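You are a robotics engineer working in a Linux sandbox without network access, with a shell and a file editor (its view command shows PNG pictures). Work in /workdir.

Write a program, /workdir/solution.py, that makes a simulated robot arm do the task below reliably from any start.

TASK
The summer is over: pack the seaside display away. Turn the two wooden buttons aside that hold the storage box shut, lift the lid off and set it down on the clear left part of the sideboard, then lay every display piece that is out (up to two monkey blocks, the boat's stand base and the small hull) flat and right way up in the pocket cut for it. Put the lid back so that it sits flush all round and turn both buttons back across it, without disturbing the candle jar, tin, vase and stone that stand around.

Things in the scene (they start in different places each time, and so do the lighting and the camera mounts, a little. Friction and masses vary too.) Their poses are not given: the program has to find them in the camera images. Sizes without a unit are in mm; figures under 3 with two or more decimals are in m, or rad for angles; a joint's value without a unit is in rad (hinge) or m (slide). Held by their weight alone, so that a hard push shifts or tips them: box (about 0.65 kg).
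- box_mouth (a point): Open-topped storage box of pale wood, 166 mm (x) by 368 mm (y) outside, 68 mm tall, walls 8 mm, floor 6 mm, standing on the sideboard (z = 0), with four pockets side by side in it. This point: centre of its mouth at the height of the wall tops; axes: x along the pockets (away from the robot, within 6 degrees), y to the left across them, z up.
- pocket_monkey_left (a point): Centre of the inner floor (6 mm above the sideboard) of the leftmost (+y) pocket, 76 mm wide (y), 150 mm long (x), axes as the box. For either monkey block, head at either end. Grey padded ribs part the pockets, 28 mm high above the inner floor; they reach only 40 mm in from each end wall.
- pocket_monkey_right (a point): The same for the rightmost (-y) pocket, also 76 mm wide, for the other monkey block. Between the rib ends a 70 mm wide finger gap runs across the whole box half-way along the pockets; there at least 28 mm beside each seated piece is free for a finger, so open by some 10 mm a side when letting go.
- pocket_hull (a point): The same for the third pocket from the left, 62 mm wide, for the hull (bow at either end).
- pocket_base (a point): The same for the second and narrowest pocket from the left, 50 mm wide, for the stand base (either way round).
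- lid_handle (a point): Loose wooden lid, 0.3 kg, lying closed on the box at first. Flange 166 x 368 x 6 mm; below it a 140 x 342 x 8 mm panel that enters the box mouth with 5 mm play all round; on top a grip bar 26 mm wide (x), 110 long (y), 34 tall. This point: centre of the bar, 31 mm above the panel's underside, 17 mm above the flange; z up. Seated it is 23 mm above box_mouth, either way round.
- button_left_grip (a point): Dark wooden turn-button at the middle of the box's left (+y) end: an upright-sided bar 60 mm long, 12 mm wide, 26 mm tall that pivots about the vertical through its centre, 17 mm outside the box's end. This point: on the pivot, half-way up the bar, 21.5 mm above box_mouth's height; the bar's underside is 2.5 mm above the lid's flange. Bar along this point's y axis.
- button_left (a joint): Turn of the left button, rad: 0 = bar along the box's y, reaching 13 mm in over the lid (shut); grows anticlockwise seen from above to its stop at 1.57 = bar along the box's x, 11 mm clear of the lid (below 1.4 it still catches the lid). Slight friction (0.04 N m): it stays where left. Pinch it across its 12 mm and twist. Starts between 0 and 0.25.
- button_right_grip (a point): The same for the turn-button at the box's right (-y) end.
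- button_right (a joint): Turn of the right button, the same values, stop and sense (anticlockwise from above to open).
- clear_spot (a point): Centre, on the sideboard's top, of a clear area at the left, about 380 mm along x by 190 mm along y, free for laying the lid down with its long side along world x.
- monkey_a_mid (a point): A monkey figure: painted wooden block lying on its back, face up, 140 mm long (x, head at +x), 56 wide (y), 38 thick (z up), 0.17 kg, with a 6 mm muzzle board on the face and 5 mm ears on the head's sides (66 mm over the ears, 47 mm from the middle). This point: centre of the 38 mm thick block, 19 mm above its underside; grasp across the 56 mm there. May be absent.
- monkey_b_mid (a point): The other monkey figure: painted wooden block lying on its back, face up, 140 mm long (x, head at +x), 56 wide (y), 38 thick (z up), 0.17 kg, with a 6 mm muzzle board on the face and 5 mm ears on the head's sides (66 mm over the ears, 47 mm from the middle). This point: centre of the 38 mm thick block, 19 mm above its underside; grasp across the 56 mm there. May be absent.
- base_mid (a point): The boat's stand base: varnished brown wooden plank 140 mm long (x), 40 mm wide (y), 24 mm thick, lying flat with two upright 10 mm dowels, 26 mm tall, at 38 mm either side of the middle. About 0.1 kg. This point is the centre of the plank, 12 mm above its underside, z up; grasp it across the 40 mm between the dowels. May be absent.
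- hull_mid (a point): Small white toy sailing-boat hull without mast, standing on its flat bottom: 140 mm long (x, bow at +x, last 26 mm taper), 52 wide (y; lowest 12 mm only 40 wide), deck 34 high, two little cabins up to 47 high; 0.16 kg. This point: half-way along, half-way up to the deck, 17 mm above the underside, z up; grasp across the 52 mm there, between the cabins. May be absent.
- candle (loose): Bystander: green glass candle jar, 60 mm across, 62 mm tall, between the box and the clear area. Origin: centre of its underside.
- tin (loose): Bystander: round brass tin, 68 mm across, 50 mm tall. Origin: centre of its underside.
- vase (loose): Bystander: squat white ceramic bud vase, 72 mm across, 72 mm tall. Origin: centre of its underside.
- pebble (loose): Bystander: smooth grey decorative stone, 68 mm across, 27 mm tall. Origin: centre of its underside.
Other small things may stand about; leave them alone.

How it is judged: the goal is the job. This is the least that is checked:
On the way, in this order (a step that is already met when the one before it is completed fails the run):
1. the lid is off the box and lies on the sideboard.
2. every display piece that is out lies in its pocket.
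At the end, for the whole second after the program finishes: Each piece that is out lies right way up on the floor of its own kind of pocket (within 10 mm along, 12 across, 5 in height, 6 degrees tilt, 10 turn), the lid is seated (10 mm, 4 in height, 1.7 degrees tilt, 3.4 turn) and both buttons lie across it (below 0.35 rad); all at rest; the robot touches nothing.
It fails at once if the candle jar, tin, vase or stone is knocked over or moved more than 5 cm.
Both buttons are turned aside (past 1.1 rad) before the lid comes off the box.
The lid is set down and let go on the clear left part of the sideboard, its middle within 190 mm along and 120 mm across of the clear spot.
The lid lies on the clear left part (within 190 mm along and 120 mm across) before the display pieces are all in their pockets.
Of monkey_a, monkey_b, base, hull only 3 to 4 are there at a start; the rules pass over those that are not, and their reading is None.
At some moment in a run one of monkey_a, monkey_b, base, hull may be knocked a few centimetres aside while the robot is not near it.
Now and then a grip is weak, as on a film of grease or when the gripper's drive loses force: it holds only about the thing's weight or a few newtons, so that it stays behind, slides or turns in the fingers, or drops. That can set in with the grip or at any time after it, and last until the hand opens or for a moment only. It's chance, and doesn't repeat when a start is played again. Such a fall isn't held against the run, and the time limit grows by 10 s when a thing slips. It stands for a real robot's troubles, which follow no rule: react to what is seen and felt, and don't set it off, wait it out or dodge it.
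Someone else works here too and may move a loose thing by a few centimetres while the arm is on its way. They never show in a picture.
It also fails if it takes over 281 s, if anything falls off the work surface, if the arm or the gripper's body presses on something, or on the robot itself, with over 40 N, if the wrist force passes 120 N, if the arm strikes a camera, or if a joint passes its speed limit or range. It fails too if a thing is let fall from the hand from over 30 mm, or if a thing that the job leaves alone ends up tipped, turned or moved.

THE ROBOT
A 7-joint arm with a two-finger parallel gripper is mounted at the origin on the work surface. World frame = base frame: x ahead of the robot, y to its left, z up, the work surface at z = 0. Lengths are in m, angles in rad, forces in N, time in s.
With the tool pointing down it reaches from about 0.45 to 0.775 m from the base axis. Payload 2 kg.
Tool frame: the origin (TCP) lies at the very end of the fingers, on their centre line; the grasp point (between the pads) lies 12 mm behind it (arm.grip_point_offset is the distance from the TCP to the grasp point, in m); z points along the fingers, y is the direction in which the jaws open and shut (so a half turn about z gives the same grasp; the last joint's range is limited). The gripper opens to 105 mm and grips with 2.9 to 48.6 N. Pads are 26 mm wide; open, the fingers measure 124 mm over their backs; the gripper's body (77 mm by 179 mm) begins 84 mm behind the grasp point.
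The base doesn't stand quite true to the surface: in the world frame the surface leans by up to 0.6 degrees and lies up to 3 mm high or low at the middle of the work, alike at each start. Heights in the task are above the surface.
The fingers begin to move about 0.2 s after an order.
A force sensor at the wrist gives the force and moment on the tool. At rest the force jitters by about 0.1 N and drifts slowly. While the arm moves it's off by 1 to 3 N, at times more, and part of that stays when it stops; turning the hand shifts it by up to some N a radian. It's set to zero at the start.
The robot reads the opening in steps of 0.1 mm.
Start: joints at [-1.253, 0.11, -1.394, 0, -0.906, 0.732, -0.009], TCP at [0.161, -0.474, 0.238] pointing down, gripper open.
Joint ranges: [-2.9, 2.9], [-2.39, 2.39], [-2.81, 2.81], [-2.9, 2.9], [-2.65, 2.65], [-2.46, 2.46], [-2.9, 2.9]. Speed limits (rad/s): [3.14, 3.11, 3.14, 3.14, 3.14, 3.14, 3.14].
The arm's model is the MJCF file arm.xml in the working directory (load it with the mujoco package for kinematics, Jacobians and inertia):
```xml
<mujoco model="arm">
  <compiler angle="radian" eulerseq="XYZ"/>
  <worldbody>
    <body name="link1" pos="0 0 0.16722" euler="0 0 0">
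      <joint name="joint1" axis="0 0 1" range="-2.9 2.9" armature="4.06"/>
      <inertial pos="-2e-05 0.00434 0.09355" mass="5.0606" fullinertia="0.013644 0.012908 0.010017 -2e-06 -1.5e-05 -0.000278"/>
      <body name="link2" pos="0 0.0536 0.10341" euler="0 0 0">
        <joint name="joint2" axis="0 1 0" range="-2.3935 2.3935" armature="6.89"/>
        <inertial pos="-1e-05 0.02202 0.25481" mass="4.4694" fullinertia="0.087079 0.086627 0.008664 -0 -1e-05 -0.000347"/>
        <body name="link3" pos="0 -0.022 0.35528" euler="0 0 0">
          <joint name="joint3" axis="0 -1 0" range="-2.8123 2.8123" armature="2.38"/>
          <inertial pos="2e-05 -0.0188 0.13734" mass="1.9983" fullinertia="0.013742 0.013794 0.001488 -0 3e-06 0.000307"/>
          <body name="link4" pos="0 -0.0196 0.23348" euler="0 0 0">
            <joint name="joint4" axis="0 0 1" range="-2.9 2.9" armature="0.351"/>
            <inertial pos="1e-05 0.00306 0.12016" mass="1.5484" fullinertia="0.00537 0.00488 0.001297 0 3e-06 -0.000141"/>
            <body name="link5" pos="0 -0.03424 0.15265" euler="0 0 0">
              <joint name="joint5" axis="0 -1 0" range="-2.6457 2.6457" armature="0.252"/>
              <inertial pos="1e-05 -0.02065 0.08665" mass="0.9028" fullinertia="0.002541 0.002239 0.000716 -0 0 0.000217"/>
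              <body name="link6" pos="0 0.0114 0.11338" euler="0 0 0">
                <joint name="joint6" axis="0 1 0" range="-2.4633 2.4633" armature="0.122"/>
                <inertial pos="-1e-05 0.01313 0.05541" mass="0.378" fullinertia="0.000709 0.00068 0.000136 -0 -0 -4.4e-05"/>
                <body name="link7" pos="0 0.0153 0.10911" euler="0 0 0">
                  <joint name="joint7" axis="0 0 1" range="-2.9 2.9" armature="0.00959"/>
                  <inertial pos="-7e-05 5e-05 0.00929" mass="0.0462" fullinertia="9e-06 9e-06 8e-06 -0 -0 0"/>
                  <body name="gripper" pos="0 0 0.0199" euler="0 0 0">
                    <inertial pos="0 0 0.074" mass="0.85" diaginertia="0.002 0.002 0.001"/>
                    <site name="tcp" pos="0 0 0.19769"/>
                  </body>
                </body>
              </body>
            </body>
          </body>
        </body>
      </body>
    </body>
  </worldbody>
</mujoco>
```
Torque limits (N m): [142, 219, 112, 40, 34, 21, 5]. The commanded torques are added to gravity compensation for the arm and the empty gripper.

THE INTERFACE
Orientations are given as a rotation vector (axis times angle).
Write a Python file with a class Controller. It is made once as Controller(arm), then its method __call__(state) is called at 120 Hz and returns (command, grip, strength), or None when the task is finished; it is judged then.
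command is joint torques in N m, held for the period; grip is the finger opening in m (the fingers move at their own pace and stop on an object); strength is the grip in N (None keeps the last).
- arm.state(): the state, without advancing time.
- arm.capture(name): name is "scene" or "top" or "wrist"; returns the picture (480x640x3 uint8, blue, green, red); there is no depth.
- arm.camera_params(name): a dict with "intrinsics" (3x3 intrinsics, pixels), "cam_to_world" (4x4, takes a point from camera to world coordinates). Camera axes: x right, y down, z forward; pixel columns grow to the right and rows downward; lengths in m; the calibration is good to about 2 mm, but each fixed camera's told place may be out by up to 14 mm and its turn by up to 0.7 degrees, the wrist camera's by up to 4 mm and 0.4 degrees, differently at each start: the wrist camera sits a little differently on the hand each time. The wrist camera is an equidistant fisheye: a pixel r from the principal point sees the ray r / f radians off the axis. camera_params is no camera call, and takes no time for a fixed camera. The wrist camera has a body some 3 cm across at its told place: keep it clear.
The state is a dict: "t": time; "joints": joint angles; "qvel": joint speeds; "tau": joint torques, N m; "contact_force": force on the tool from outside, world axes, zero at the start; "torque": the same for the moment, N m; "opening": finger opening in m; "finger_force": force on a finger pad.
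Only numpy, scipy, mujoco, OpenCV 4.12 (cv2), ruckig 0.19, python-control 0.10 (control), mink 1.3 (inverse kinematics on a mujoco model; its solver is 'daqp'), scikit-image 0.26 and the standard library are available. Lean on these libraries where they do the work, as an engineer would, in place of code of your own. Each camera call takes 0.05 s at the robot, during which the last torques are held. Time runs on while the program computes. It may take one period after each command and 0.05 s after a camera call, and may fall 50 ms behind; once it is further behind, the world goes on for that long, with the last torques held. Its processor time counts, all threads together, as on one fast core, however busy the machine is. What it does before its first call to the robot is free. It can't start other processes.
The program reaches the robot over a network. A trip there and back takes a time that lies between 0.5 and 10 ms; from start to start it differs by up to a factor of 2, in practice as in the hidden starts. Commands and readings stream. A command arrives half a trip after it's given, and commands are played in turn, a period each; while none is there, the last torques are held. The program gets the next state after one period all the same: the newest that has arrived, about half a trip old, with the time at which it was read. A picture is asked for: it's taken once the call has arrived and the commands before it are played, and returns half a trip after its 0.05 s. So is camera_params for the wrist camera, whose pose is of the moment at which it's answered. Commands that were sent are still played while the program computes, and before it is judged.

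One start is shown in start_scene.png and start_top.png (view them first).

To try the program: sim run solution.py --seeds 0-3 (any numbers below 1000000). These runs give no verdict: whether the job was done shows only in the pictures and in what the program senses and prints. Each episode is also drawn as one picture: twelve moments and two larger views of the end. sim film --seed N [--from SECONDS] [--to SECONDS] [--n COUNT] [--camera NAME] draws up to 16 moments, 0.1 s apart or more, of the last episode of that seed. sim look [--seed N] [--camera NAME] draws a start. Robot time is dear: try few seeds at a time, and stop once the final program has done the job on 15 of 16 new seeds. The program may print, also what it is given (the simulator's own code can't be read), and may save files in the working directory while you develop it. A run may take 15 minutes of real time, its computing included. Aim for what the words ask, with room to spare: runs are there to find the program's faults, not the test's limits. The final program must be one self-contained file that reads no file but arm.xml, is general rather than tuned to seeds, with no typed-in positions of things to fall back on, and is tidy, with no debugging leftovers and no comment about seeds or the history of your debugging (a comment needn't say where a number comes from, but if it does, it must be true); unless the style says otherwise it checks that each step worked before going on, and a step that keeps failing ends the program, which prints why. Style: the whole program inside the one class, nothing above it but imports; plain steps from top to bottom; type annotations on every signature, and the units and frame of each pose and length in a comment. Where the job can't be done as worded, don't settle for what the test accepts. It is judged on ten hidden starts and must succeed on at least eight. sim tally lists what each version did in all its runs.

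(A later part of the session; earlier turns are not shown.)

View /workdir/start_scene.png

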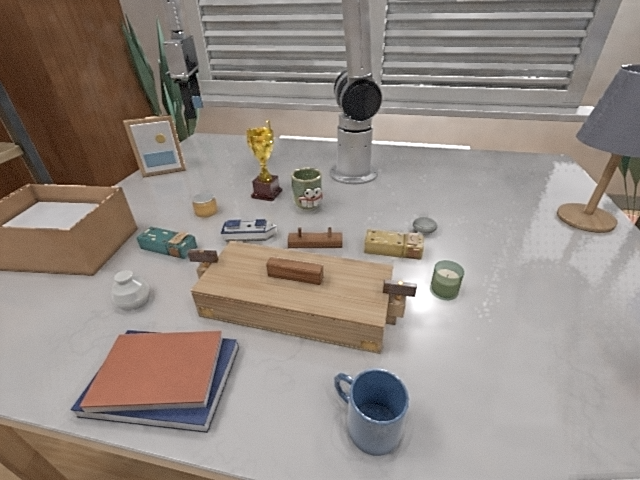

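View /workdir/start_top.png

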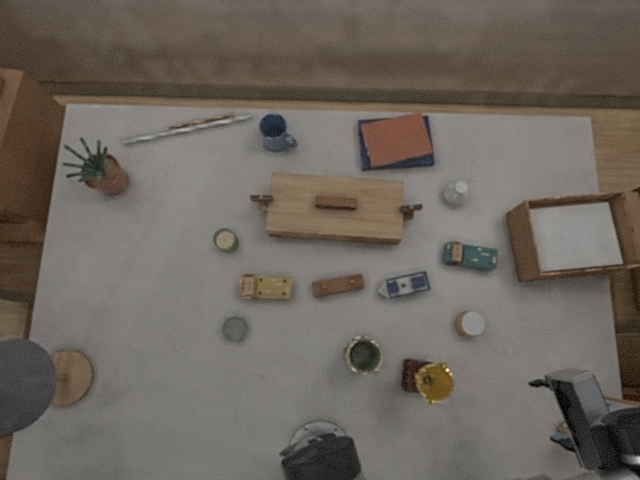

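```bash
cd /workdir; cat > solution.py <<'E'
import itertools
from collections.abc import Generator
from types import SimpleNamespace
from typing import Any

import cv2
import mink
import mujoco
import numpy as np
import ruckig
from scipy.optimize import least_squares
from scipy.spatial.transform import Rotation


class Controller:
    """Packs the seaside display away; `job` lists the steps.

    Lengths are in m, angles in rad, forces in N and times in s unless a comment says otherwise.
    A pose is a 4x4 matrix that takes points from a thing's own frame to the frame named.
      world:  the robot's base frame.
      box:    origin at the centre of its underside, x along the pockets, y to the left, z up.
      thing:  (lid, piece, button) origin at the centre of its underside, x along it, z up.
      hand:   origin at the TCP, x towards the wrist camera, y along the jaws, z up the fingers.
      camera: x right, y down, z forward.
    Steps that take time are generators: each `yield` lets one control period pass.
    """

    PERIOD = 1 / 120
    HAND_IN_TOOL = np.diag([-1.0, 1.0, -1.0, 1.0])  # pose of the hand frame in the tool frame
    DRY_FRICTION = np.array([8.0, 11.8, 6.4, 2.0, 1.6, 1.17, 0.245])  # N m, per joint
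    VISCOUS_FRICTION = np.array([7.5, 10.0, 6.5, 1.0, 0.7, 0.6, 0.225])  # N m s/rad, per joint
    TORQUE_LIMIT = np.array([142.0, 219.0, 112.0, 40.0, 34.0, 21.0, 5.0])  # N m, per joint
    BRACKET_LIP = np.array([0.0, -0.001, 0.054, 1.0])  # m, told wrist camera frame; hides the rows below it
    TRAVEL_HEIGHT = 0.14  # m above the sideboard: the empty TCP clears the lid's bar and the buttons
    PIECES = ("teal monkey", "yellow monkey", "base", "hull")
    POCKETS = {"left": 0.120, "base": 0.039, "hull": -0.034, "right": -0.120}  # m, box frame: centres' y
    BUTTONS = {"left": 0.201, "right": -0.201}  # m, box frame: pivots' y
    BUTTON_OPEN, BUTTON_SHUT = 1.53, 0.05  # rad, each a little short of the end of its travel

    # ------------------------------------------------------------------ the job

    def job(self) -> Generator[None, None, None]:
        """The whole task, step by step."""
        yield from self.survey()
        for side in ("right", "left"):
            yield from self.turn_button(side, self.BUTTON_OPEN)
        yield from self.transfer(self.lid, "sideboard")

    def survey(self) -> Generator[None, None, None]:
        """Find everything from above, then calibrate the wrist camera on the closed box."""
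        top = yield from self.capture("top")
        self.lid.pose, score = self.search(self.lid, [top], heights=(0.060,))
        if score < 0.5:
            raise RuntimeError("the box is not to be seen")
        seen = self.lid.pose @ self.pose(z=-0.060, rz=np.pi / 2)  # box in the world, by the top camera
        self.box.pose = seen = seen if seen[0, 0] > 0 else seen @ self.pose(rz=np.pi)

        yield from self.move(self.pose(z=0.06) @ self.hand_goal())
        views = []
        for x, y, z, tilt, yaw in ((-0.09, 0, 0.26, 0, 0), (0, 0.06, 0.25, -0.3, -np.pi / 2),
                                   (0, -0.06, 0.25, 0.3, np.pi / 2), (-0.06, -0.10, 0.15, 0, 0)):
            # TCP in the box frame, with the hand's tilt about the box's x and its turn about z
            yield from self.move(self.box.pose @ self.pose(x, y, z, rx=tilt) @ self.pose(rz=yaw))
            views.append((yield from self.capture()))
            if len(views) == 1:
                near = self.pose(z=0.060, rz=np.pi / 2)
                found, _ = self.search(self.lid, views, heights=(0.060,), around=seen)
                self.box.pose = self.alike(found, seen @ near) @ np.linalg.inv(near)
        self.box.pose, quality, mount = self.fit(
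            self.closed_box, views, self.box.pose, (0.01, 0.01, 0.004, 0.01, 0.01, 0.03),
            mount_spread=(0.003, 0.003, 0.003, 0.005, 0.005, 0.005), reach=10)
        self.note("calibration", quality, mount)
        if quality < 0.5:
            raise RuntimeError("the wrist camera could not be calibrated on the box")
        self.mount_error = mount
        self.lid.pose = self.box.pose @ self.pose(z=0.060, rz=np.pi / 2)

        top.pose = self.box.pose @ np.linalg.inv(seen) @ top.pose
        self.clear_spot = self.find_clear_spot(top)
        for piece in self.pieces:
            pose, score = self.search(piece, [top], heights=(0.0,))
            self.note(piece.name, score, pose)
            piece.pose = piece.home = pose if score > 0.4 else None

    def turn_button(self, side: str, wanted: float) -> Generator[None, None, None]:
        """Pinch a button and twist it until the camera sees it at the wanted turn (rad)."""
        turn = self.BUTTON_SHUT if wanted == self.BUTTON_OPEN else self.BUTTON_OPEN  # rad, last known
        for attempt in range(5):
            pivot = self.box.pose @ self.pose(y=self.BUTTONS[side], z=0.0765, rz=-np.pi / 2)  # world, turn 0
            yield from self.travel(pivot @ self.pose(rz=turn) @ self.pose(x=-0.085, z=0.085))
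            view = yield from self.capture()
            starts = [pivot @ self.pose(rz=angle) for angle in np.linspace(0, 1.6, 33)]
            start = starts[np.argmax(self.agreement(self.button, [view], np.array(starts)))]
            bar, quality, _ = self.fit(self.button, [view], start, (0.003, 0.003, 0.0005, 0.002, 0.002, 0.05))
            self.note("button", side, quality, np.linalg.inv(pivot) @ bar)
            if quality < 0.5:
                yield from self.find_box()
                continue
            turn = self.yaw(np.linalg.inv(pivot) @ bar)
            if abs(turn - wanted) < 0.08:
                return
            if attempt == 4:
                break
            pinch = bar @ self.pose(z=0.008)  # hand in the world
            self.grip, self.strength = 0.034, 25.0
            yield from self.move(pinch @ self.pose(z=0.035))
            if (yield from self.move(pinch, speed=0.06, press=5.0)) and (yield from self.close(0.012)):
                yield from self.move(pinch @ self.pose(rz=wanted - turn), speed=0.05)
                yield from self.wait(0.15)
                turn = wanted
            yield from self.open(0.030)
        raise RuntimeError(f"the {side} button will not turn")

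    def transfer(self, thing: SimpleNamespace, place: str) -> Generator[None, None, None]:
        """Bring a thing to a place ("sideboard", "box" or a pocket) and see that it lies there."""
        put = thing is not self.lid
        for attempt in range(7):
            views = yield from self.locate(thing)
            if put and self.lies_at(thing, place):
                return
            if attempt < 6 and (yield from self.pick(thing, views, attempt)):
                put = (yield from self.deliver(thing, place)) or thing is not self.lid
        raise RuntimeError(f"the {thing.name} could not be brought to its place")

    def pick(self, thing: SimpleNamespace, views: list[SimpleNamespace], attempt: int) -> Generator[None, None, bool]:
        """Grasp a located thing across its middle, after a last look that it is still there."""
        self.grip, self.strength = thing.width + (0.024, 0.024, 0.012)[attempt % 3], 35.0
        yield from self.travel(self.grasp(thing) @ self.pose(z=0.065))
        view = yield from self.capture()
        pose, _, _ = self.fit(thing, views + [view], thing.pose, self.FREE, reach=4)
        _, quality, _ = self.fit(thing, [view], pose, self.FIXED, reach=1.5)
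        self.note("pick", thing.name, quality, np.linalg.inv(thing.pose) @ pose)
        if quality < 0.45:
            return False
        thing.pose = self.levelled(pose)
        grasp = self.grasp(thing)  # hand in the world
        yield from self.move(grasp @ self.pose(z=thing.height - thing.grip_at[1] + 0.005), speed=0.15, press=6.0)
        reached = yield from self.move(grasp, speed=0.05, press=5.0)
        if (reached or self.distance(self.hand(), grasp) < 0.008) and (yield from self.close(thing.width)):
            self.held, thing.in_hand = thing, np.linalg.inv(self.hand()) @ thing.pose
            thing.in_hand[1, 3] = 0.0
            return True
        yield from self.open(thing.width + 0.016)
        return False

    def deliver(self, thing: SimpleNamespace, place: str) -> Generator[None, None, bool]:
        """Carry the held thing to its place and let go; False if it was lost or set down on the way."""
        goal = self.target(thing, place)  # thing in the world
        lift = 0.115 if thing is self.lid else 0.082  # m, its underside above the sideboard on the way
        yield from self.move(self.raised(thing.pose, lift) @ np.linalg.inv(thing.in_hand), speed=0.15)
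        yield from self.check_hold(thing)
        yield from self.move(self.raised(goal, lift) @ np.linalg.inv(thing.in_hand))
        yield from self.check_hold(thing)
        hand = goal @ np.linalg.inv(thing.in_hand)
        yield from self.move(self.pose(z=0.01) @ hand, speed=0.1, press=5.0)
        yield from self.move(self.pose(z=-0.004) @ hand, speed=0.015, press=4.0)
        self.note("down", np.linalg.inv(hand) @ self.hand())
        self.held, thing.pose = None, goal
        yield from self.open(thing.width + 0.018)
        return True

    def check_hold(self, thing: SimpleNamespace) -> Generator[None, None, bool]:
        view = yield from self.capture()
        expected = view.hand @ thing.in_hand
        pose, quality, _ = self.fit(thing, [view], expected, (0.006, 0.001, 0.005, 0.005, 0.08, 0.01))
        self.note("hold", thing.name, quality, np.linalg.inv(expected) @ pose)
        return True

    def target(self, thing: SimpleNamespace, place: str) -> np.ndarray:
        """Pose in the world that a thing is to have at a place."""
        if place == "sideboard":
            goal = self.clear_spot
        elif place == "box":
            goal = self.box.pose @ self.pose(z=0.060, rz=np.pi / 2)
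        else:
            goal = self.box.pose @ self.pose(y=self.POCKETS[place], z=0.006)
        return self.alike(goal, thing.in_hand if self.held else thing.pose)

    def lies_at(self, thing: SimpleNamespace, place: str) -> bool:
        return True

    def locate(self, thing: SimpleNamespace) -> Generator[None, None, list[SimpleNamespace]]:
        yield from self.travel(self.grasp(thing) @ self.pose(rz=np.pi / 2 if self.yaw(self.grasp(thing)) < 0.3 else -np.pi / 2) @ self.pose(x=-0.11, z=0.2))
        views = [(yield from self.capture())]
        pose, quality, _ = self.fit(thing, views, thing.pose, self.FREE)
        self.note("locate", thing.name, quality, np.linalg.inv(thing.pose) @ pose)
        thing.pose = pose
        return views

    def grasp(self, thing: SimpleNamespace) -> np.ndarray:
        """Hand pose in the world for gripping a thing, the way round that the last joint allows."""
        pose = thing.pose @ self.pose(x=thing.grip_at[0], z=thing.grip_at[1])
        flipped = pose @ self.pose(rz=np.pi)
        bearing = np.arctan2(pose[1, 3], pose[0, 3])
        return flipped if np.cos(self.yaw(flipped) - bearing) > -0.75 else pose

    def levelled(self, pose: np.ndarray) -> np.ndarray:
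        """The pose (world) with a tilt too small to be real taken out."""
        local = np.linalg.inv(self.box.pose) @ pose  # box frame
        if local[2, 2] < np.cos(0.07):
            return pose
        return self.box.pose @ self.pose(*local[:3, 3], rz=self.yaw(local))

    def raised(self, pose: np.ndarray, height: float) -> np.ndarray:
        """The pose (world) made level and moved to a height (m) above the sideboard."""
        local = np.linalg.inv(self.box.pose) @ pose  # box frame
        return self.box.pose @ self.pose(*local[:2, 3], height, rz=self.yaw(local))

    def height(self, pose: np.ndarray) -> float:
        """Height (m) of a pose's (world) origin above the sideboard."""
        return float(self.box.pose[:3, 2] @ (pose[:3, 3] - self.box.pose[:3, 3]))

    def note(self, *items: Any) -> None:
        pass

    # ------------------------------------------------------------------ vision

    FREE = (0.01, 0.01, 0.008, 0.08, 0.08, 0.08)
    FIXED = (1e-6,) * 6

    def capture(self, camera: str = "wrist") -> Generator[None, None, SimpleNamespace]:
        """Take a picture with the arm at rest; joint friction holds it until the next motion."""
        yield from self.settle()
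        self.resting = True
        yield from self.wait(2 * self.PERIOD)
        picture = self.arm.capture(camera)
        told = self.arm.camera_params(camera)
        self.state = self.arm.state()
        self.resting = False
        return self.make_view(camera, picture, told, self.hand())

    def make_view(self, camera: str, picture: np.ndarray, told: dict[str, np.ndarray],
                  hand: np.ndarray) -> SimpleNamespace:
        """A picture with its camera's pose and the hand's (both world), edge features and colour maps."""
        view = SimpleNamespace(fisheye=camera == "wrist", focal=told["intrinsics"][0, 0], hand=hand,
                               centre=told["intrinsics"][:2, 2], pose=told["cam_to_world"], rows=476)
        if view.fisheye:
            view.rows = 205
            if self.mount_error is not None:
                view.pose = view.pose @ self.mount_error
                view.rows = int(self.project(view, np.linalg.solve(self.mount_error, self.BRACKET_LIP)[:3])[1]) - 6
        image = cv2.GaussianBlur(picture[:view.rows + 4].astype(np.float32), (0, 0), 0.7)
        blue, green, red = cv2.split(np.log(image + 12))
        view.features = cv2.merge([(blue + green + red) / 6, 1.5 * (red - green), 1.5 * (green - blue)])

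        _, saturation, value = cv2.split(cv2.cvtColor(image, cv2.COLOR_BGR2HSV))
        grey = (saturation < 0.2) & (value > 70)
        if grey.mean() > 0.3 or not view.fisheye:
            self.white = np.median(image[grey][::7], axis=0)
        hue, saturation, value = cv2.split(cv2.cvtColor(image / self.white, cv2.COLOR_BGR2HSV))
        view.hsv = np.dstack([hue, saturation, value])
        view.colours = np.stack([
            self.band(hue, *hues, 4) * self.band(saturation, *saturations, 0.08) * self.band(value, *values, 0.15)
            for hues, saturations, values in self.PALETTE.values()])
        return view

    PALETTE = {
        "wood": ((15, 43), (0.16, 0.7), (0.3, 9)),
        "brown": ((10, 30), (0.32, 0.8), (0.25, 9)),
        "dark": ((-9, 369), (0.1, 2), (-1, 0.68)),
        "yellow": ((37, 60), (0.25, 0.8), (0.3, 9)),
        "teal": ((140, 203), (0.12, 2), (0.15, 9)),
        "blue": ((205, 255), (0.15, 2), (0.15, 9)),
        "white": ((-9, 369), (-1, 0.2), (0.5, 9)),
    }

    @staticmethod
    def band(values: np.ndarray, low: float, high: float, softness: float) -> np.ndarray:
        """1 between two bounds and 0 beyond them, with soft flanks."""
        return np.clip(np.minimum(values - low, high - values) / softness + 0.5, 0, 1)

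    @staticmethod
    def project(view: SimpleNamespace, points: np.ndarray) -> np.ndarray:
        """Pixels (column, row) of points given in m in the camera frame."""
        if view.fisheye:
            radius = np.hypot(points[..., 0], points[..., 1]) + 1e-9
            scale = np.arctan2(radius, points[..., 2]) / radius
        else:
            scale = 1 / points[..., 2]
        return points[..., :2] * (scale * view.focal)[..., None] + view.centre

    @staticmethod
    def rays(view: SimpleNamespace, pixels: np.ndarray) -> np.ndarray:
        """Directions in the world along which pixels (column, row) look."""
        plane = (pixels - view.centre) / view.focal
        radius = np.linalg.norm(plane, axis=1) + 1e-9
        depth = radius / np.tan(radius) if view.fisheye else np.ones(len(plane))
        return np.column_stack([plane, depth]) @ view.pose[:3, :3].T

    def agreement(self, thing: SimpleNamespace, views: list[SimpleNamespace], poses: np.ndarray) -> np.ndarray:
        """For each pose (world): how much of the thing shows its colours, less how much of its surround does."""
        total = np.zeros(len(poses))
        for view in views:
            relative = (np.linalg.inv(view.pose) @ poses).astype(np.float32)  # thing in the camera frame
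            turn = relative[:, :3, :3].transpose(0, 2, 1)
            points = thing.points @ turn + relative[:, None, :3, 3]
            facing = -np.einsum("psc,psc->ps", thing.normals @ turn, points) / np.linalg.norm(points, axis=2)
            column, row = np.rint(self.project(view, points)).astype(int).transpose(2, 0, 1)
            inside = (column >= 0) & (column < 640) & (row >= 0) & (row < view.rows)
            shown = view.colours[thing.colours, row.clip(0, view.rows - 1), column.clip(0, 639)]
            surface = facing.clip(0) * thing.weights
            surround = (np.abs(facing) < 0.6) & (thing.weights == 0)
            total += (surface * np.where(inside, shown, 0.3)).sum(1) / surface.sum(1)
            total -= (surround * inside * shown).sum(1) / (surround.sum(1) + 1)
        return total / len(views)

    def search(self, thing: SimpleNamespace, views: list[SimpleNamespace], heights: tuple[float, ...],
               around: np.ndarray | None = None) -> tuple[np.ndarray, float]:
        """Rough pose (world) of a thing by its colours, and its score."""
        ground = np.eye(4) if self.box.pose is None else self.box.pose
        view, count = views[0], 1500
        pixels = np.argwhere(view.colours[thing.colour, :view.rows] > 0.5)[:, ::-1]
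        rays = self.rays(view, pixels)
        level = ground[2, 3] + heights[0] + thing.height * 0.7
        spots = view.pose[:3, 3] + rays * ((level - view.pose[2, 3]) / rays[:, 2:])
        reach = np.hypot(spots[:, 0], spots[:, 1])
        keep = (reach > 0.33) & (reach < 0.82) & (spots[:, 0] > 0.2)
        if around is not None:
            keep &= np.linalg.norm(spots[:, :2] - around[:2, 3], axis=1) < 0.2
        if thing is not self.lid:
            keep &= (np.abs((spots - self.lid.pose[:3, 3]) @ self.lid.pose[:3, :2]) > (0.2, 0.1)).any(1)
        if keep.sum() < 10:
            return np.eye(4), 0.0
        spots = self.random.choice(spots[keep], count)
        steps = np.zeros((count, 6))
        steps[:, :2] = ((spots - ground[:3, 3]) @ ground[:3, :3])[:, :2]
        steps[:, 2] = self.random.choice(heights, count)
        steps[:, 5] = self.random.uniform(-np.pi, np.pi, count)
        poses = ground @ self.poses(steps)
        scores = self.agreement(thing, views, poses)
        spread = np.array([0.02, 0.01, 0, 0, 0, 0.2])
        for survivors in (60, 40, 30, 20, 15, 10, 8, 6, 4, 4):
            best = poses[np.argsort(-scores)[:survivors]]
            steps = self.random.normal(size=(survivors, 16, 6)) * spread
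            steps[:, 0] = 0
            steps[:, 1:4, 5] += np.pi
            trials = best[:, None] @ self.poses(steps.reshape(-1, 6)).reshape(survivors, 16, 4, 4)
            scores = self.agreement(thing, views, trials.reshape(-1, 4, 4)).reshape(survivors, 16)
            poses, scores = trials[np.arange(survivors), scores.argmax(1)], scores.max(1)
            spread *= 0.75
        return poses[scores.argmax()], float(scores.max())

    def match_edges(self, thing: SimpleNamespace, view: SimpleNamespace, relative: np.ndarray,
                    reach: float) -> SimpleNamespace:
        """Pair a thing's visible edges (pose in the camera frame) with picture edges about `reach` px off."""
        turn, shift = relative[:3, :3], relative[:3, 3]
        points, tangents = thing.edges[:, 0], thing.edges[:, 1]  # thing frame
        sight = -turn.T @ shift - points  # m, thing frame: from each point to the camera
        distance = np.linalg.norm(sight, axis=1)
        faces = np.einsum("nfc,nc->nf", thing.edges[:, 2:], sight) * view.focal / distance[:, None] ** 2  # px wide
        keep = (faces.max(1) > 0) & ((faces.min(1) < 0) | (faces.min(1) > 4))
        crossings = (thing.blocks + (1e-4, -1e-4) - points[:, None, :, None]) / sight[:, None, :, None]
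        enter, leave = crossings.min(3).max(2), crossings.max(3).min(2)
        keep &= ~((leave > enter) & (leave > 0)).any(1)
        pixels = self.project(view, points @ turn.T + shift)
        along = self.project(view, (points + 1e-3 * tangents) @ turn.T + shift) - pixels
        length = np.linalg.norm(along, axis=1)
        keep &= length > 0.4e-3 * view.focal / distance
        keep &= ((pixels > 4) & (pixels < (635, view.rows))).all(1)
        points, pixels, along = points[keep], pixels[keep], along[keep] / length[keep, None]
        across = along[:, ::-1] * (1, -1)
        if not keep.any():
            return SimpleNamespace(points=points, pixels=pixels, across=across, weights=np.zeros(0), offsets=np.zeros(0))

        steps = np.arange(-int(2 * reach) - 3, int(2 * reach) + 4)  # px across the edge
        lines = pixels[:, None] + steps[:, None] * across[:, None]
        profile = np.mean([cv2.remap(view.features, (lines + side * along[:, None]).astype(np.float32), None,
                                     cv2.INTER_LINEAR, borderMode=cv2.BORDER_REPLICATE) for side in (-2, 0, 2)], 0)
        slope = np.linalg.norm(profile[:, 2:] - profile[:, :-2], axis=2)
        before, peak, after, steps = slope[:, :-2], slope[:, 1:-1], slope[:, 2:], steps[2:-2]
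        merit = peak * np.exp(-0.5 * (steps / reach) ** 2) * ((peak >= before) & (peak > after))
        best = np.arange(len(points)), merit.argmax(1)
        curvature = np.minimum(before[best] - 2 * peak[best] + after[best], -1e-6)
        offsets = steps[best[1]] + np.clip(0.5 * (before[best] - after[best]) / curvature, -0.5, 0.5)
        return SimpleNamespace(points=points, pixels=pixels + offsets[:, None] * across, across=across, offsets=offsets,
                               weights=np.clip((peak[best] - 0.03) / 0.07, 0, 1) * (merit[best] > 0))

    def fit(self, thing: SimpleNamespace, views: list[SimpleNamespace], start: np.ndarray, spread: tuple[float, ...],
            mount_spread: tuple[float, ...] = (), reach: float = 8.0) -> tuple[np.ndarray, float, np.ndarray]:
        """Refine a pose (world) on the pictures' edges.

        `spread` says how far off it may be (3 x m, 3 x rad, thing frame), `mount_spread` the same for the camera
        on its mount (camera frame). Returns the pose, the share of edges found, and the mount's correction.
        """
        scale = np.array(spread + mount_spread)
        to_cameras = [np.linalg.inv(view.pose) for view in views]

        def relatives(guess: np.ndarray) -> list[np.ndarray]:
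            steps = self.poses((guess * scale).reshape(-1, 6))
            correction = np.linalg.inv(steps[1]) if mount_spread else np.eye(4)
            return [correction @ to_camera @ start @ steps[0] for to_camera in to_cameras]

        def residuals(guess: np.ndarray, matches: list[SimpleNamespace], soft: float) -> np.ndarray:
            errors = np.concatenate([
                ((self.project(view, m.points @ pose[:3, :3].T + pose[:3, 3]) - m.pixels) * m.across).sum(1) * m.weights
                for view, m, pose in zip(views, matches, relatives(guess))])  # px
            return np.concatenate([np.sign(errors) * soft * np.sqrt(np.log1p((errors / soft) ** 2)), 0.5 * guess])

        guess = np.zeros(len(scale))
        for window in [size for size in (10, 8, 5, 3, 2) if size <= reach]:  # px
            matches = [self.match_edges(thing, view, pose, window) for view, pose in zip(views, relatives(guess))]
            guess = least_squares(residuals, guess, args=(matches, window / 3), xtol=1e-3, ftol=1e-3, max_nfev=12).x
        matches = [self.match_edges(thing, view, pose, 1.5) for view, pose in zip(views, relatives(guess))]
        found = np.concatenate([m.weights * (np.abs(m.offsets) < 1.5) for m in matches])
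        steps = self.poses((guess * scale).reshape(-1, 6))
        return start @ steps[0], float(found.sum() / max(len(found), 15)), steps[-1]

    def find_clear_spot(self, top: SimpleNamespace) -> np.ndarray:
        """Pose (world) for the lid: long side along x, on bare sideboard to the left of the box."""
        cell = 0.005  # m
        x, y = np.meshgrid(np.arange(0.0, 1.0, cell), np.arange(-0.2, 0.9, cell), indexing="ij")  # m, world
        normal, origin = self.box.pose[:3, 2], self.box.pose[:3, 3]
        z = origin[2] - ((x - origin[0]) * normal[0] + (y - origin[1]) * normal[1]) / normal[2]
        points = (np.dstack([x, y, z]) - top.pose[:3, 3]) @ top.pose[:3, :3]  # m, camera frame
        hsv = cv2.remap(cv2.GaussianBlur(top.hsv, (0, 0), 1.0), self.project(top, points).astype(np.float32),
                        None, cv2.INTER_LINEAR)
        contrast = np.abs(hsv[..., 2] - cv2.GaussianBlur(hsv[..., 2], (0, 0), 4))
        bare = (hsv[..., 1] < 0.14) & (contrast < 0.08)
        room = cv2.distanceTransform(bare.astype(np.uint8), cv2.DIST_L2, 5) * cell  # m to the nearest thing
        room = cv2.erode(room, np.ones((round(0.368 / cell), round(0.166 / cell))))  # the same from the lid's rim
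        cost = np.abs(np.hypot(x, y) - 0.63) + y + 10 * np.clip(0.055 - room, 0, None)
        cost[(y < origin[1] + 0.3) | (np.hypot(x, y) > 0.75) | (x < 0.3)] = np.inf
        best = np.unravel_index(cost.argmin(), cost.shape)
        self.note("clear", x[best], y[best], room[best])
        if room[best] < 0.01:
            raise RuntimeError("there is no clear area for the lid")
        return self.raised(self.pose(x[best], y[best], z[best]), 0.0)

    def model(self, name: str, blocks: list[tuple], width: float = 0.0,
              grip_at: tuple[float, float] = (0.0, 0.0)) -> SimpleNamespace:
        """A thing made of coloured blocks (x from, to, y from, to, z from, to in mm in its frame, colour).

        `width` (m) is what the jaws close on; `grip_at` is the TCP's x and z (m, thing frame) when they do.
        """
        bounds = np.array([block[:6] for block in blocks]).reshape(-1, 3, 2) / 1000  # m, thing frame
        colours = [list(self.PALETTE).index(block[6]) for block in blocks]
        axes, edges, samples = np.eye(3), [], []
        low, high = bounds[:, :, 0].min(0), bounds[:, :, 1].max(0)
        pitch = np.sqrt(np.prod((high - low)[:2]) / 70)  # m between colour samples
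        for index, (block, a) in itertools.product(range(len(blocks)), range(3)) and itertools.product(range(len(blocks)), [(None, a) for a in range(3)]):
            block, b, c = bounds[index], (a + 1) % 3, (a + 2) % 3
            size = block[:, 1] - block[:, 0]
            for side_b, side_c in itertools.product((0, 1), repeat=2):
                for position in np.arange(block[a, 0] + 0.003, block[a, 1] - 0.002, 0.004) if size[a] > 0.011 else ():
                    edges.append([position * axes[a] + block[b, side_b] * axes[b] + block[c, side_c] * axes[c], axes[a],
                                  (2 * side_b - 1) * size[c] * axes[b], (2 * side_c - 1) * size[b] * axes[c]])
            counts = np.maximum(np.rint(size / pitch), 1).astype(int)
            for side, i, j in itertools.product((0, 1), range(counts[b]), range(counts[c])):
                normal = (2 * side - 1) * axes[a]
                point = (block[a, side] * axes[a] + (block[b, 0] + (i + 0.5) * size[b] / counts[b]) * axes[b]
                         + (block[c, 0] + (j + 0.5) * size[c] / counts[c]) * axes[c])
                probe = point + 0.0015 * normal
                if not ((probe > bounds[:, :, 0]) & (probe < bounds[:, :, 1])).all(1).any():
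                    samples.append([*point, *normal, size[b] * size[c] / counts[b] / counts[c], colours[index]])
        for a, side, b in itertools.product(range(3), (-1, 1), range(3)):  # the surround, 9 mm off each face
            for position in np.arange(low[b] + pitch / 2, high[b], 1.5 * pitch) if a != b else ():
                point = (low + high) / 2
                point[a], point[b] = point[a] + side * ((high - low)[a] / 2 + 0.009), position
                samples.append([*point, *(side * axes[a]), 0.0, colours[0]])
        samples = np.array(samples, np.float32)
        return SimpleNamespace(name=name, blocks=bounds, edges=np.array(edges), points=samples[:, :3],
                               normals=samples[:, 3:6], weights=samples[:, 6], colours=samples[:, 7].astype(int),
                               colour=colours[0], height=high[2], width=width, grip_at=grip_at, pose=None)

    # ------------------------------------------------------------------ poses

    @staticmethod
    def poses(steps: np.ndarray) -> np.ndarray:
        """Poses from rows of a shift (m) and a rotation vector (rad)."""
        poses = np.tile(np.eye(4), (len(steps), 1, 1))
        poses[:, :3, :3], poses[:, :3, 3] = Rotation.from_rotvec(steps[:, 3:]).as_matrix(), steps[:, :3]
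        return poses

    def pose(self, x: float = 0, y: float = 0, z: float = 0, rx: float = 0, ry: float = 0, rz: float = 0) -> np.ndarray:
        """One pose from a shift (m) and a rotation vector (rad)."""
        return self.poses(np.array([[x, y, z, rx, ry, rz]], float))[0]

    @staticmethod
    def yaw(pose: np.ndarray) -> float:
        """Turn (rad) of a pose about z, its tilt left aside."""
        return float(np.arctan2(pose[1, 0] - pose[0, 1], pose[0, 0] + pose[1, 1]))

    @staticmethod
    def distance(first: np.ndarray, second: np.ndarray) -> float:
        """Distance (m) between the origins of two poses in one frame."""
        return float(np.linalg.norm(first[:3, 3] - second[:3, 3]))

    def alike(self, pose: np.ndarray, other: np.ndarray) -> np.ndarray:
        """The pose, or the same turned end for end, whichever points more like the other (same frame)."""
        return pose if pose[:3, 0] @ other[:3, 0] > 0 else pose @ self.pose(rz=np.pi)

    # ------------------------------------------------------------------ motion

    def hand(self) -> np.ndarray:
        """Measured pose of the hand in the world."""
        self.data.qpos[:] = self.state["joints"]
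        mujoco.mj_kinematics(self.robot, self.data)
        tool = np.eye(4)
        tool[:3, :3], tool[:3, 3] = self.data.site_xmat[0].reshape(3, 3), self.data.site_xpos[0]
        return tool @ self.HAND_IN_TOOL

    def hand_goal(self) -> np.ndarray:
        """Commanded pose of the hand in the world."""
        x, y, z, yaw, tilt_x, tilt_y = self.path.current_position
        return self.pose(x, y, z, tilt_x, tilt_y) @ self.pose(rz=yaw)

    def coordinates(self, hand: np.ndarray) -> list[float]:
        """A hand pose as x, y, z (m, world), yaw within a half turn of its bearing, and tilts about x and y (rad)."""
        bearing = np.arctan2(hand[1, 3], hand[0, 3])
        yaw = bearing + (self.yaw(hand) - bearing + np.pi) % (2 * np.pi) - np.pi
        tilt = Rotation.from_matrix((hand @ self.pose(rz=-yaw))[:3, :3]).as_rotvec()
        return [*hand[:3, 3], yaw, *tilt[:2]]

    def wait(self, duration: float) -> Generator[None, None, None]:
        """Let some time (s) pass."""
        for _ in range(round(duration / self.PERIOD)):
            yield

    def settle(self) -> Generator[None, None, None]:
        """Wait until the arm has come to rest."""
        yield from self.wait(0.12)
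        for _ in range(60):
            if np.abs(self.state["qvel"]).max() < 0.01:
                return
            yield

    def move(self, hand: np.ndarray, speed: float = 0.3, press: float = 20.0) -> Generator[None, None, bool]:
        """Move the hand straight to a pose (world) at a speed (m/s).

        Stops short and returns False if it is pushed up by more than `press` (N).
        """
        self.path.control_interface = ruckig.ControlInterface.Position
        self.path.target_position = self.coordinates(hand)
        self.path.max_velocity = [speed] * 3 + [1.4, 0.6, 0.6]
        start, arrived = self.force.copy(), True
        while self.planner.update(self.path, self.step) == ruckig.Result.Working:
            self.step.pass_to_input(self.path)
            yield
            push = self.force - start  # N, world
            if arrived and (push[2] > press or np.linalg.norm(push) > 20.0):
                arrived, self.path.control_interface = False, ruckig.ControlInterface.Velocity
        self.step.pass_to_input(self.path)
        return arrived

    def travel(self, hand: np.ndarray) -> Generator[None, None, None]:
        """Take the empty hand to a pose (world), passing over whatever stands in between."""
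        here = self.hand_goal()
        if self.height(here) < self.TRAVEL_HEIGHT - 0.005:
            yield from self.move(here @ self.pose(z=self.TRAVEL_HEIGHT - self.height(here)))
        above = hand @ self.pose(z=max(self.TRAVEL_HEIGHT - self.height(hand), 0.0))
        if not (yield from self.move(above)):
            raise RuntimeError("the hand ran into something")
        yield from self.move(hand, press=6.0)

    def close(self, width: float) -> Generator[None, None, bool]:
        """Close the fingers; True if they stop on something about `width` (m) wide."""
        yield from self.settle()
        self.grip = 0.0
        yield from self.wait(0.35)
        for _ in range(15):
            before = self.state["opening"]
            yield from self.wait(0.1)
            if abs(self.state["opening"] - before) < 0.0002:
                break
        self.note("closed", self.state["opening"], self.state["finger_force"])
        return abs(self.state["opening"] - width) < 0.004

    def open(self, width: float) -> Generator[None, None, None]:
        """Open the fingers to a width (m)."""
        self.grip = width
        for _ in range(120):
            yield
            if self.state["opening"] > width - 0.003:
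                return

    def servo(self) -> np.ndarray:
        """Joint torques (N m) that follow the commanded hand pose."""
        self.tool_task.set_target(mink.SE3.from_matrix(self.hand_goal() @ self.HAND_IN_TOOL))
        before, speed_before = self.joints.q.copy(), self.joint_speed
        for _ in range(2):
            change = mink.solve_ik(self.joints, [self.tool_task, self.posture_task], 1.0, "daqp", limits=[])
            self.joints.integrate_inplace(change, 1.0)
        self.joint_speed = (self.joints.q - before) / self.PERIOD
        if self.resting:
            return np.zeros(7)
        error = before - speed_before * self.PERIOD - self.state["joints"]  # rad; the reading is a little old
        self.data.qpos[:], self.data.qvel[:] = self.state["joints"], self.joint_speed
        mujoco.mj_forward(self.robot, self.data)
        spring, damper = np.zeros(7), np.zeros(7)
        mujoco.mj_mulM(self.robot, self.data, spring, 24.0 ** 2 * error)
        mujoco.mj_mulM(self.robot, self.data, damper, (self.joint_speed - speed_before) / self.PERIOD
                       + 36.0 * (speed_before - self.state["qvel"]))
        spring[6] += 5.0 * error[6]
        self.integral = np.clip(self.integral + 3.0 * self.PERIOD * spring, -self.DRY_FRICTION, self.DRY_FRICTION)
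        sliding = np.tanh((self.joint_speed + 12.0 * error) / (0.006 * np.array([1, 1, 1, 2, 2, 2, 3])))
        friction = 0.9 * self.DRY_FRICTION * sliding + self.VISCOUS_FRICTION * self.joint_speed
        torque = spring + damper + self.integral + friction + self.data.qfrc_bias
        return np.clip(torque, -self.TORQUE_LIMIT, self.TORQUE_LIMIT)

    # ------------------------------------------------------------------ interface

    def __init__(self, arm: Any) -> None:
        # Blocks are in mm in each thing's frame.
        self.lid = self.model("lid", [(-184, 184, -83, 83, 8, 14, "wood"), (-55, 55, -13, 13, 14, 47, "wood")],
                              0.026, (0.0, 0.024))
        self.closed_box = self.model("box", [(-83, 83, -184, 184, 0, 74, "wood"), (-13, 13, -55, 55, 74, 107, "brown")])
        self.box = self.model("box", [(-83, -75, -184, 184, 0, 68, "wood"), (75, 83, -184, 184, 0, 68, "wood"),
                                      (-75, 75, -184, -176, 0, 68, "wood"), (-75, 75, 176, 184, 0, 68, "wood")])
        self.button = self.model("button", [(-30, 30, -6, 6, 0, 25.5, "dark")])
        self.pieces = [self.model(f"{paint} monkey", [(-70, 70, -28, 28, 0, 36, paint), (30, 56, -24, 24, 36, 44, "wood")],
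                                  0.056, (0.001, 0.013)) for paint in ("teal", "yellow")]
        self.pieces.append(self.model("base", [(-70, 70, -20, 20, 0, 24, "brown")], 0.040, (0.0, 0.006)))
        self.pieces.append(self.model("hull", [
            (-70, 44, -26, 26, 30, 34, "blue"), (-66, 40, -22, 22, 33.9, 34.4, "white"), (-70, 44, -25.9, 25.9, 12, 30, "white"),
            (-62, -22, -15, 15, 34, 47, "blue"), (17, 43, -15, 15, 34, 44, "blue")], 0.052, (-0.005, 0.012)))
        self.random = np.random.default_rng(0)
        self.mount_error = None  # pose of the true wrist camera in the told one's frame
        self.white = None  # the sideboard's colour in the latest picture that showed enough of it
        self.clear_spot = None  # pose in the world for the lid while the box is open
        self.held = None

        self.robot = mujoco.MjModel.from_xml_path("arm.xml")
        self.robot.opt.gravity[:] = 0  # the robot compensates for gravity itself
        self.data = mujoco.MjData(self.robot)
        self.joints = mink.Configuration(self.robot)
        self.tool_task = mink.FrameTask("tcp", "site", position_cost=1.0, orientation_cost=0.5)
        self.posture_task = mink.PostureTask(self.robot, 1e-3 * np.array([0, 1, 1, 5, 1, 1, 0]))
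        self.planner, self.path, self.step = ruckig.Ruckig(6, self.PERIOD), ruckig.InputParameter(6), ruckig.OutputParameter(6)
        self.path.synchronization = ruckig.Synchronization.Phase
        self.path.max_acceleration = [1.0] * 3 + [4.0, 2.0, 2.0]
        self.path.max_jerk = [8.0] * 3 + [30.0, 15.0, 15.0]

        self.arm, self.state = arm, arm.state()
        self.joints.update(self.state["joints"])
        self.posture_task.set_target(self.state["joints"])
        self.path.current_position = self.coordinates(self.hand())
        self.joint_speed, self.integral, self.force = np.zeros(7), np.zeros(7), np.zeros(3)
        self.grip, self.strength, self.resting = 0.1, 25.0, False
        self.steps = self.job()

    def __call__(self, state: dict[str, Any]) -> tuple[np.ndarray, float, float] | None:
        self.state = state
        self.force += 0.4 * (state["contact_force"] - self.force)  # N, world, smoothed
        try:
            next(self.steps)
        except StopIteration:
            print(f"done at {state['t']:.0f} s")
            return None
        except RuntimeError as trouble:
            print(f"gave up at {state['t']:.0f} s: {trouble}")
            return None
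        return self.servo(), self.grip, self.strength
E
python - <<'E'
s=open('/workdir/solution.py').read()
s=s.replace("for index, (block, a) in itertools.product(range(len(blocks)), range(3)) and itertools.product(range(len(blocks)), [(None, a) for a in range(3)]):","for index, a in itertools.product(range(len(blocks)), range(3)):")
open('/workdir/solution.py','w').write(s)
E
cat > dev/wrap.py <<'E'


import pickle, time, os, traceback
Solution = Controller
class Controller(Solution):
    def __init__(s, arm):
        s.shots=[]; s.log=[]; s.notes=[]; s.fits=[]
        np.set_printoptions(precision=3,suppress=True,linewidth=170)
        super().__init__(arm)
    def note(s,*items):
        o=[]
        for i in items:
            if isinstance(i,np.ndarray) and i.shape==(4,4): o.append('[%.1f %.1f %.1f|%.1f %.1f %.1f]'%(*(i[:3,3]*1e3),*np.degrees(Rotation.from_matrix(i[:3,:3]).as_rotvec())))
            elif isinstance(i,(float,np.floating)): o.append('%.3f'%i)
            else: o.append(str(i))
        s.notes.append('%.1f #%d '%(s.state['t'],len(s.shots)-1)+' '.join(o))
    def make_view(s,camera,picture,told,hand):
        v=super().make_view(camera,picture,told,hand); v.index=len(s.shots)
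        s.shots.append(dict(camera=camera,picture=picture,told=told,hand=hand,t=s.state['t'],box=s.box.pose)); return v
    def fit(s,thing,views,start,*a,**k):
        r=super().fit(thing,views,start,*a,**k)
        s.fits.append(([n for n,x in vars(s).items() if x is thing and n!='held'] or [thing.name],[v.index for v in views],start,r[0],r[1])); return r
    def __call__(s,st):
        try: r=super().__call__(st)
        except Exception: print(traceback.format_exc()); r=None
        s.log.append(np.r_[st['t'],st['joints'],s.joints.q,st['contact_force'],st['torque'],st['opening'],st['finger_force'],s.grip,s.path.current_position])
        if r is None:
            tag='%03d_%03d'%(round(s.shots[0]['told']['cam_to_world'][0,3]*1e4)%1000,round(s.shots[0]['told']['cam_to_world'][1,3]*1e4)%1000)
            pickle.dump(dict(shots=s.shots,log=np.array(s.log),notes=s.notes,fits=s.fits,mount=s.mount_error),open(f'data/r_{tag}.pkl','wb'))
            open(f'data/r_{tag}.txt','w').write('\n'.join(s.notes)+'\n'); print(tag)
        return r
E
cat > dev/x1.py <<'E'
    def job(s):
        yield from super().job()
        B=s.box.pose
        for p in ((-.1,0,.24,0),(-.08,.1,.15,0),(-.08,-.1,.15,0),(-.2,0,.2,0)):
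            yield from s.travel(B@s.pose(*p[:3],rz=p[3])); yield from s.capture()
        yield from s.capture('scene')
E
cat solution.py dev/wrap.py dev/x1.py > dev/run.py; sim run dev/run.py --seeds 0; cat data/r_*.txt
```

```text
seed 0: ran (44.9 s, 0.95 s of it while the program computed)
  peaks (forces smoothed over 0.04 s; joint_speed as a share of its limit): {'wrist_N': 11.81, 'joint_speed': 0.51}
  printed:
    done at 43 s
    949_979
seed 0 drawn, picture: /workdir/pics/film_7_0.png
1 run
9.6 #4 calibration 0.914 [-1.3 -1.9 1.1|0.0 0.2 0.3]
9.6 #4 clear 0.445 0.445 0.055
9.6 #4 teal monkey 0.885 [429.4 125.4 -3.2|-0.2 0.3 79.9]
9.6 #4 yellow monkey 0.872 [604.2 -399.3 -1.0|-0.1 0.3 100.0]
9.6 #4 base 0.910 [447.9 -58.4 -2.3|-0.3 -0.2 -97.2]
9.6 #4 hull 0.618 [461.9 -239.6 -1.5|-0.1 0.3 95.0]
11.9 #5 button right 0.874 [-0.1 -0.3 -0.4|-0.0 0.0 13.7]
14.1 #5 closed 0.012 24.993
17.5 #6 button right 1.000 [0.3 -0.2 -0.5|-0.0 0.0 87.2]
19.7 #7 button left 0.897 [0.3 -0.6 -0.4|0.0 0.0 7.7]
21.8 #7 closed 0.012 24.998
25.3 #8 button left 1.000 [0.6 -1.0 -0.5|-0.0 0.0 87.4]
26.6 #9 locate lid 0.973 [-0.4 0.5 0.2|-0.0 -0.1 0.2]
28.4 #10 pick lid 0.906 [0.0 -0.1 -0.2|-0.1 -0.0 0.1]
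30.3 #10 closed 0.026 34.999
31.1 #11 hold lid 0.893 [-1.9 0.3 -0.0|-0.2 -0.1 0.0]
33.3 #12 hold lid 0.890 [0.6 0.3 0.3|-0.1 -0.2 0.0]
35.3 #12 down [0.0 -0.1 0.6|-0.0 -0.0 0.0]
38.3 #13 locate lid 0.941 [0.4 0.3 3.0|-0.1 -0.1 -0.0]
```

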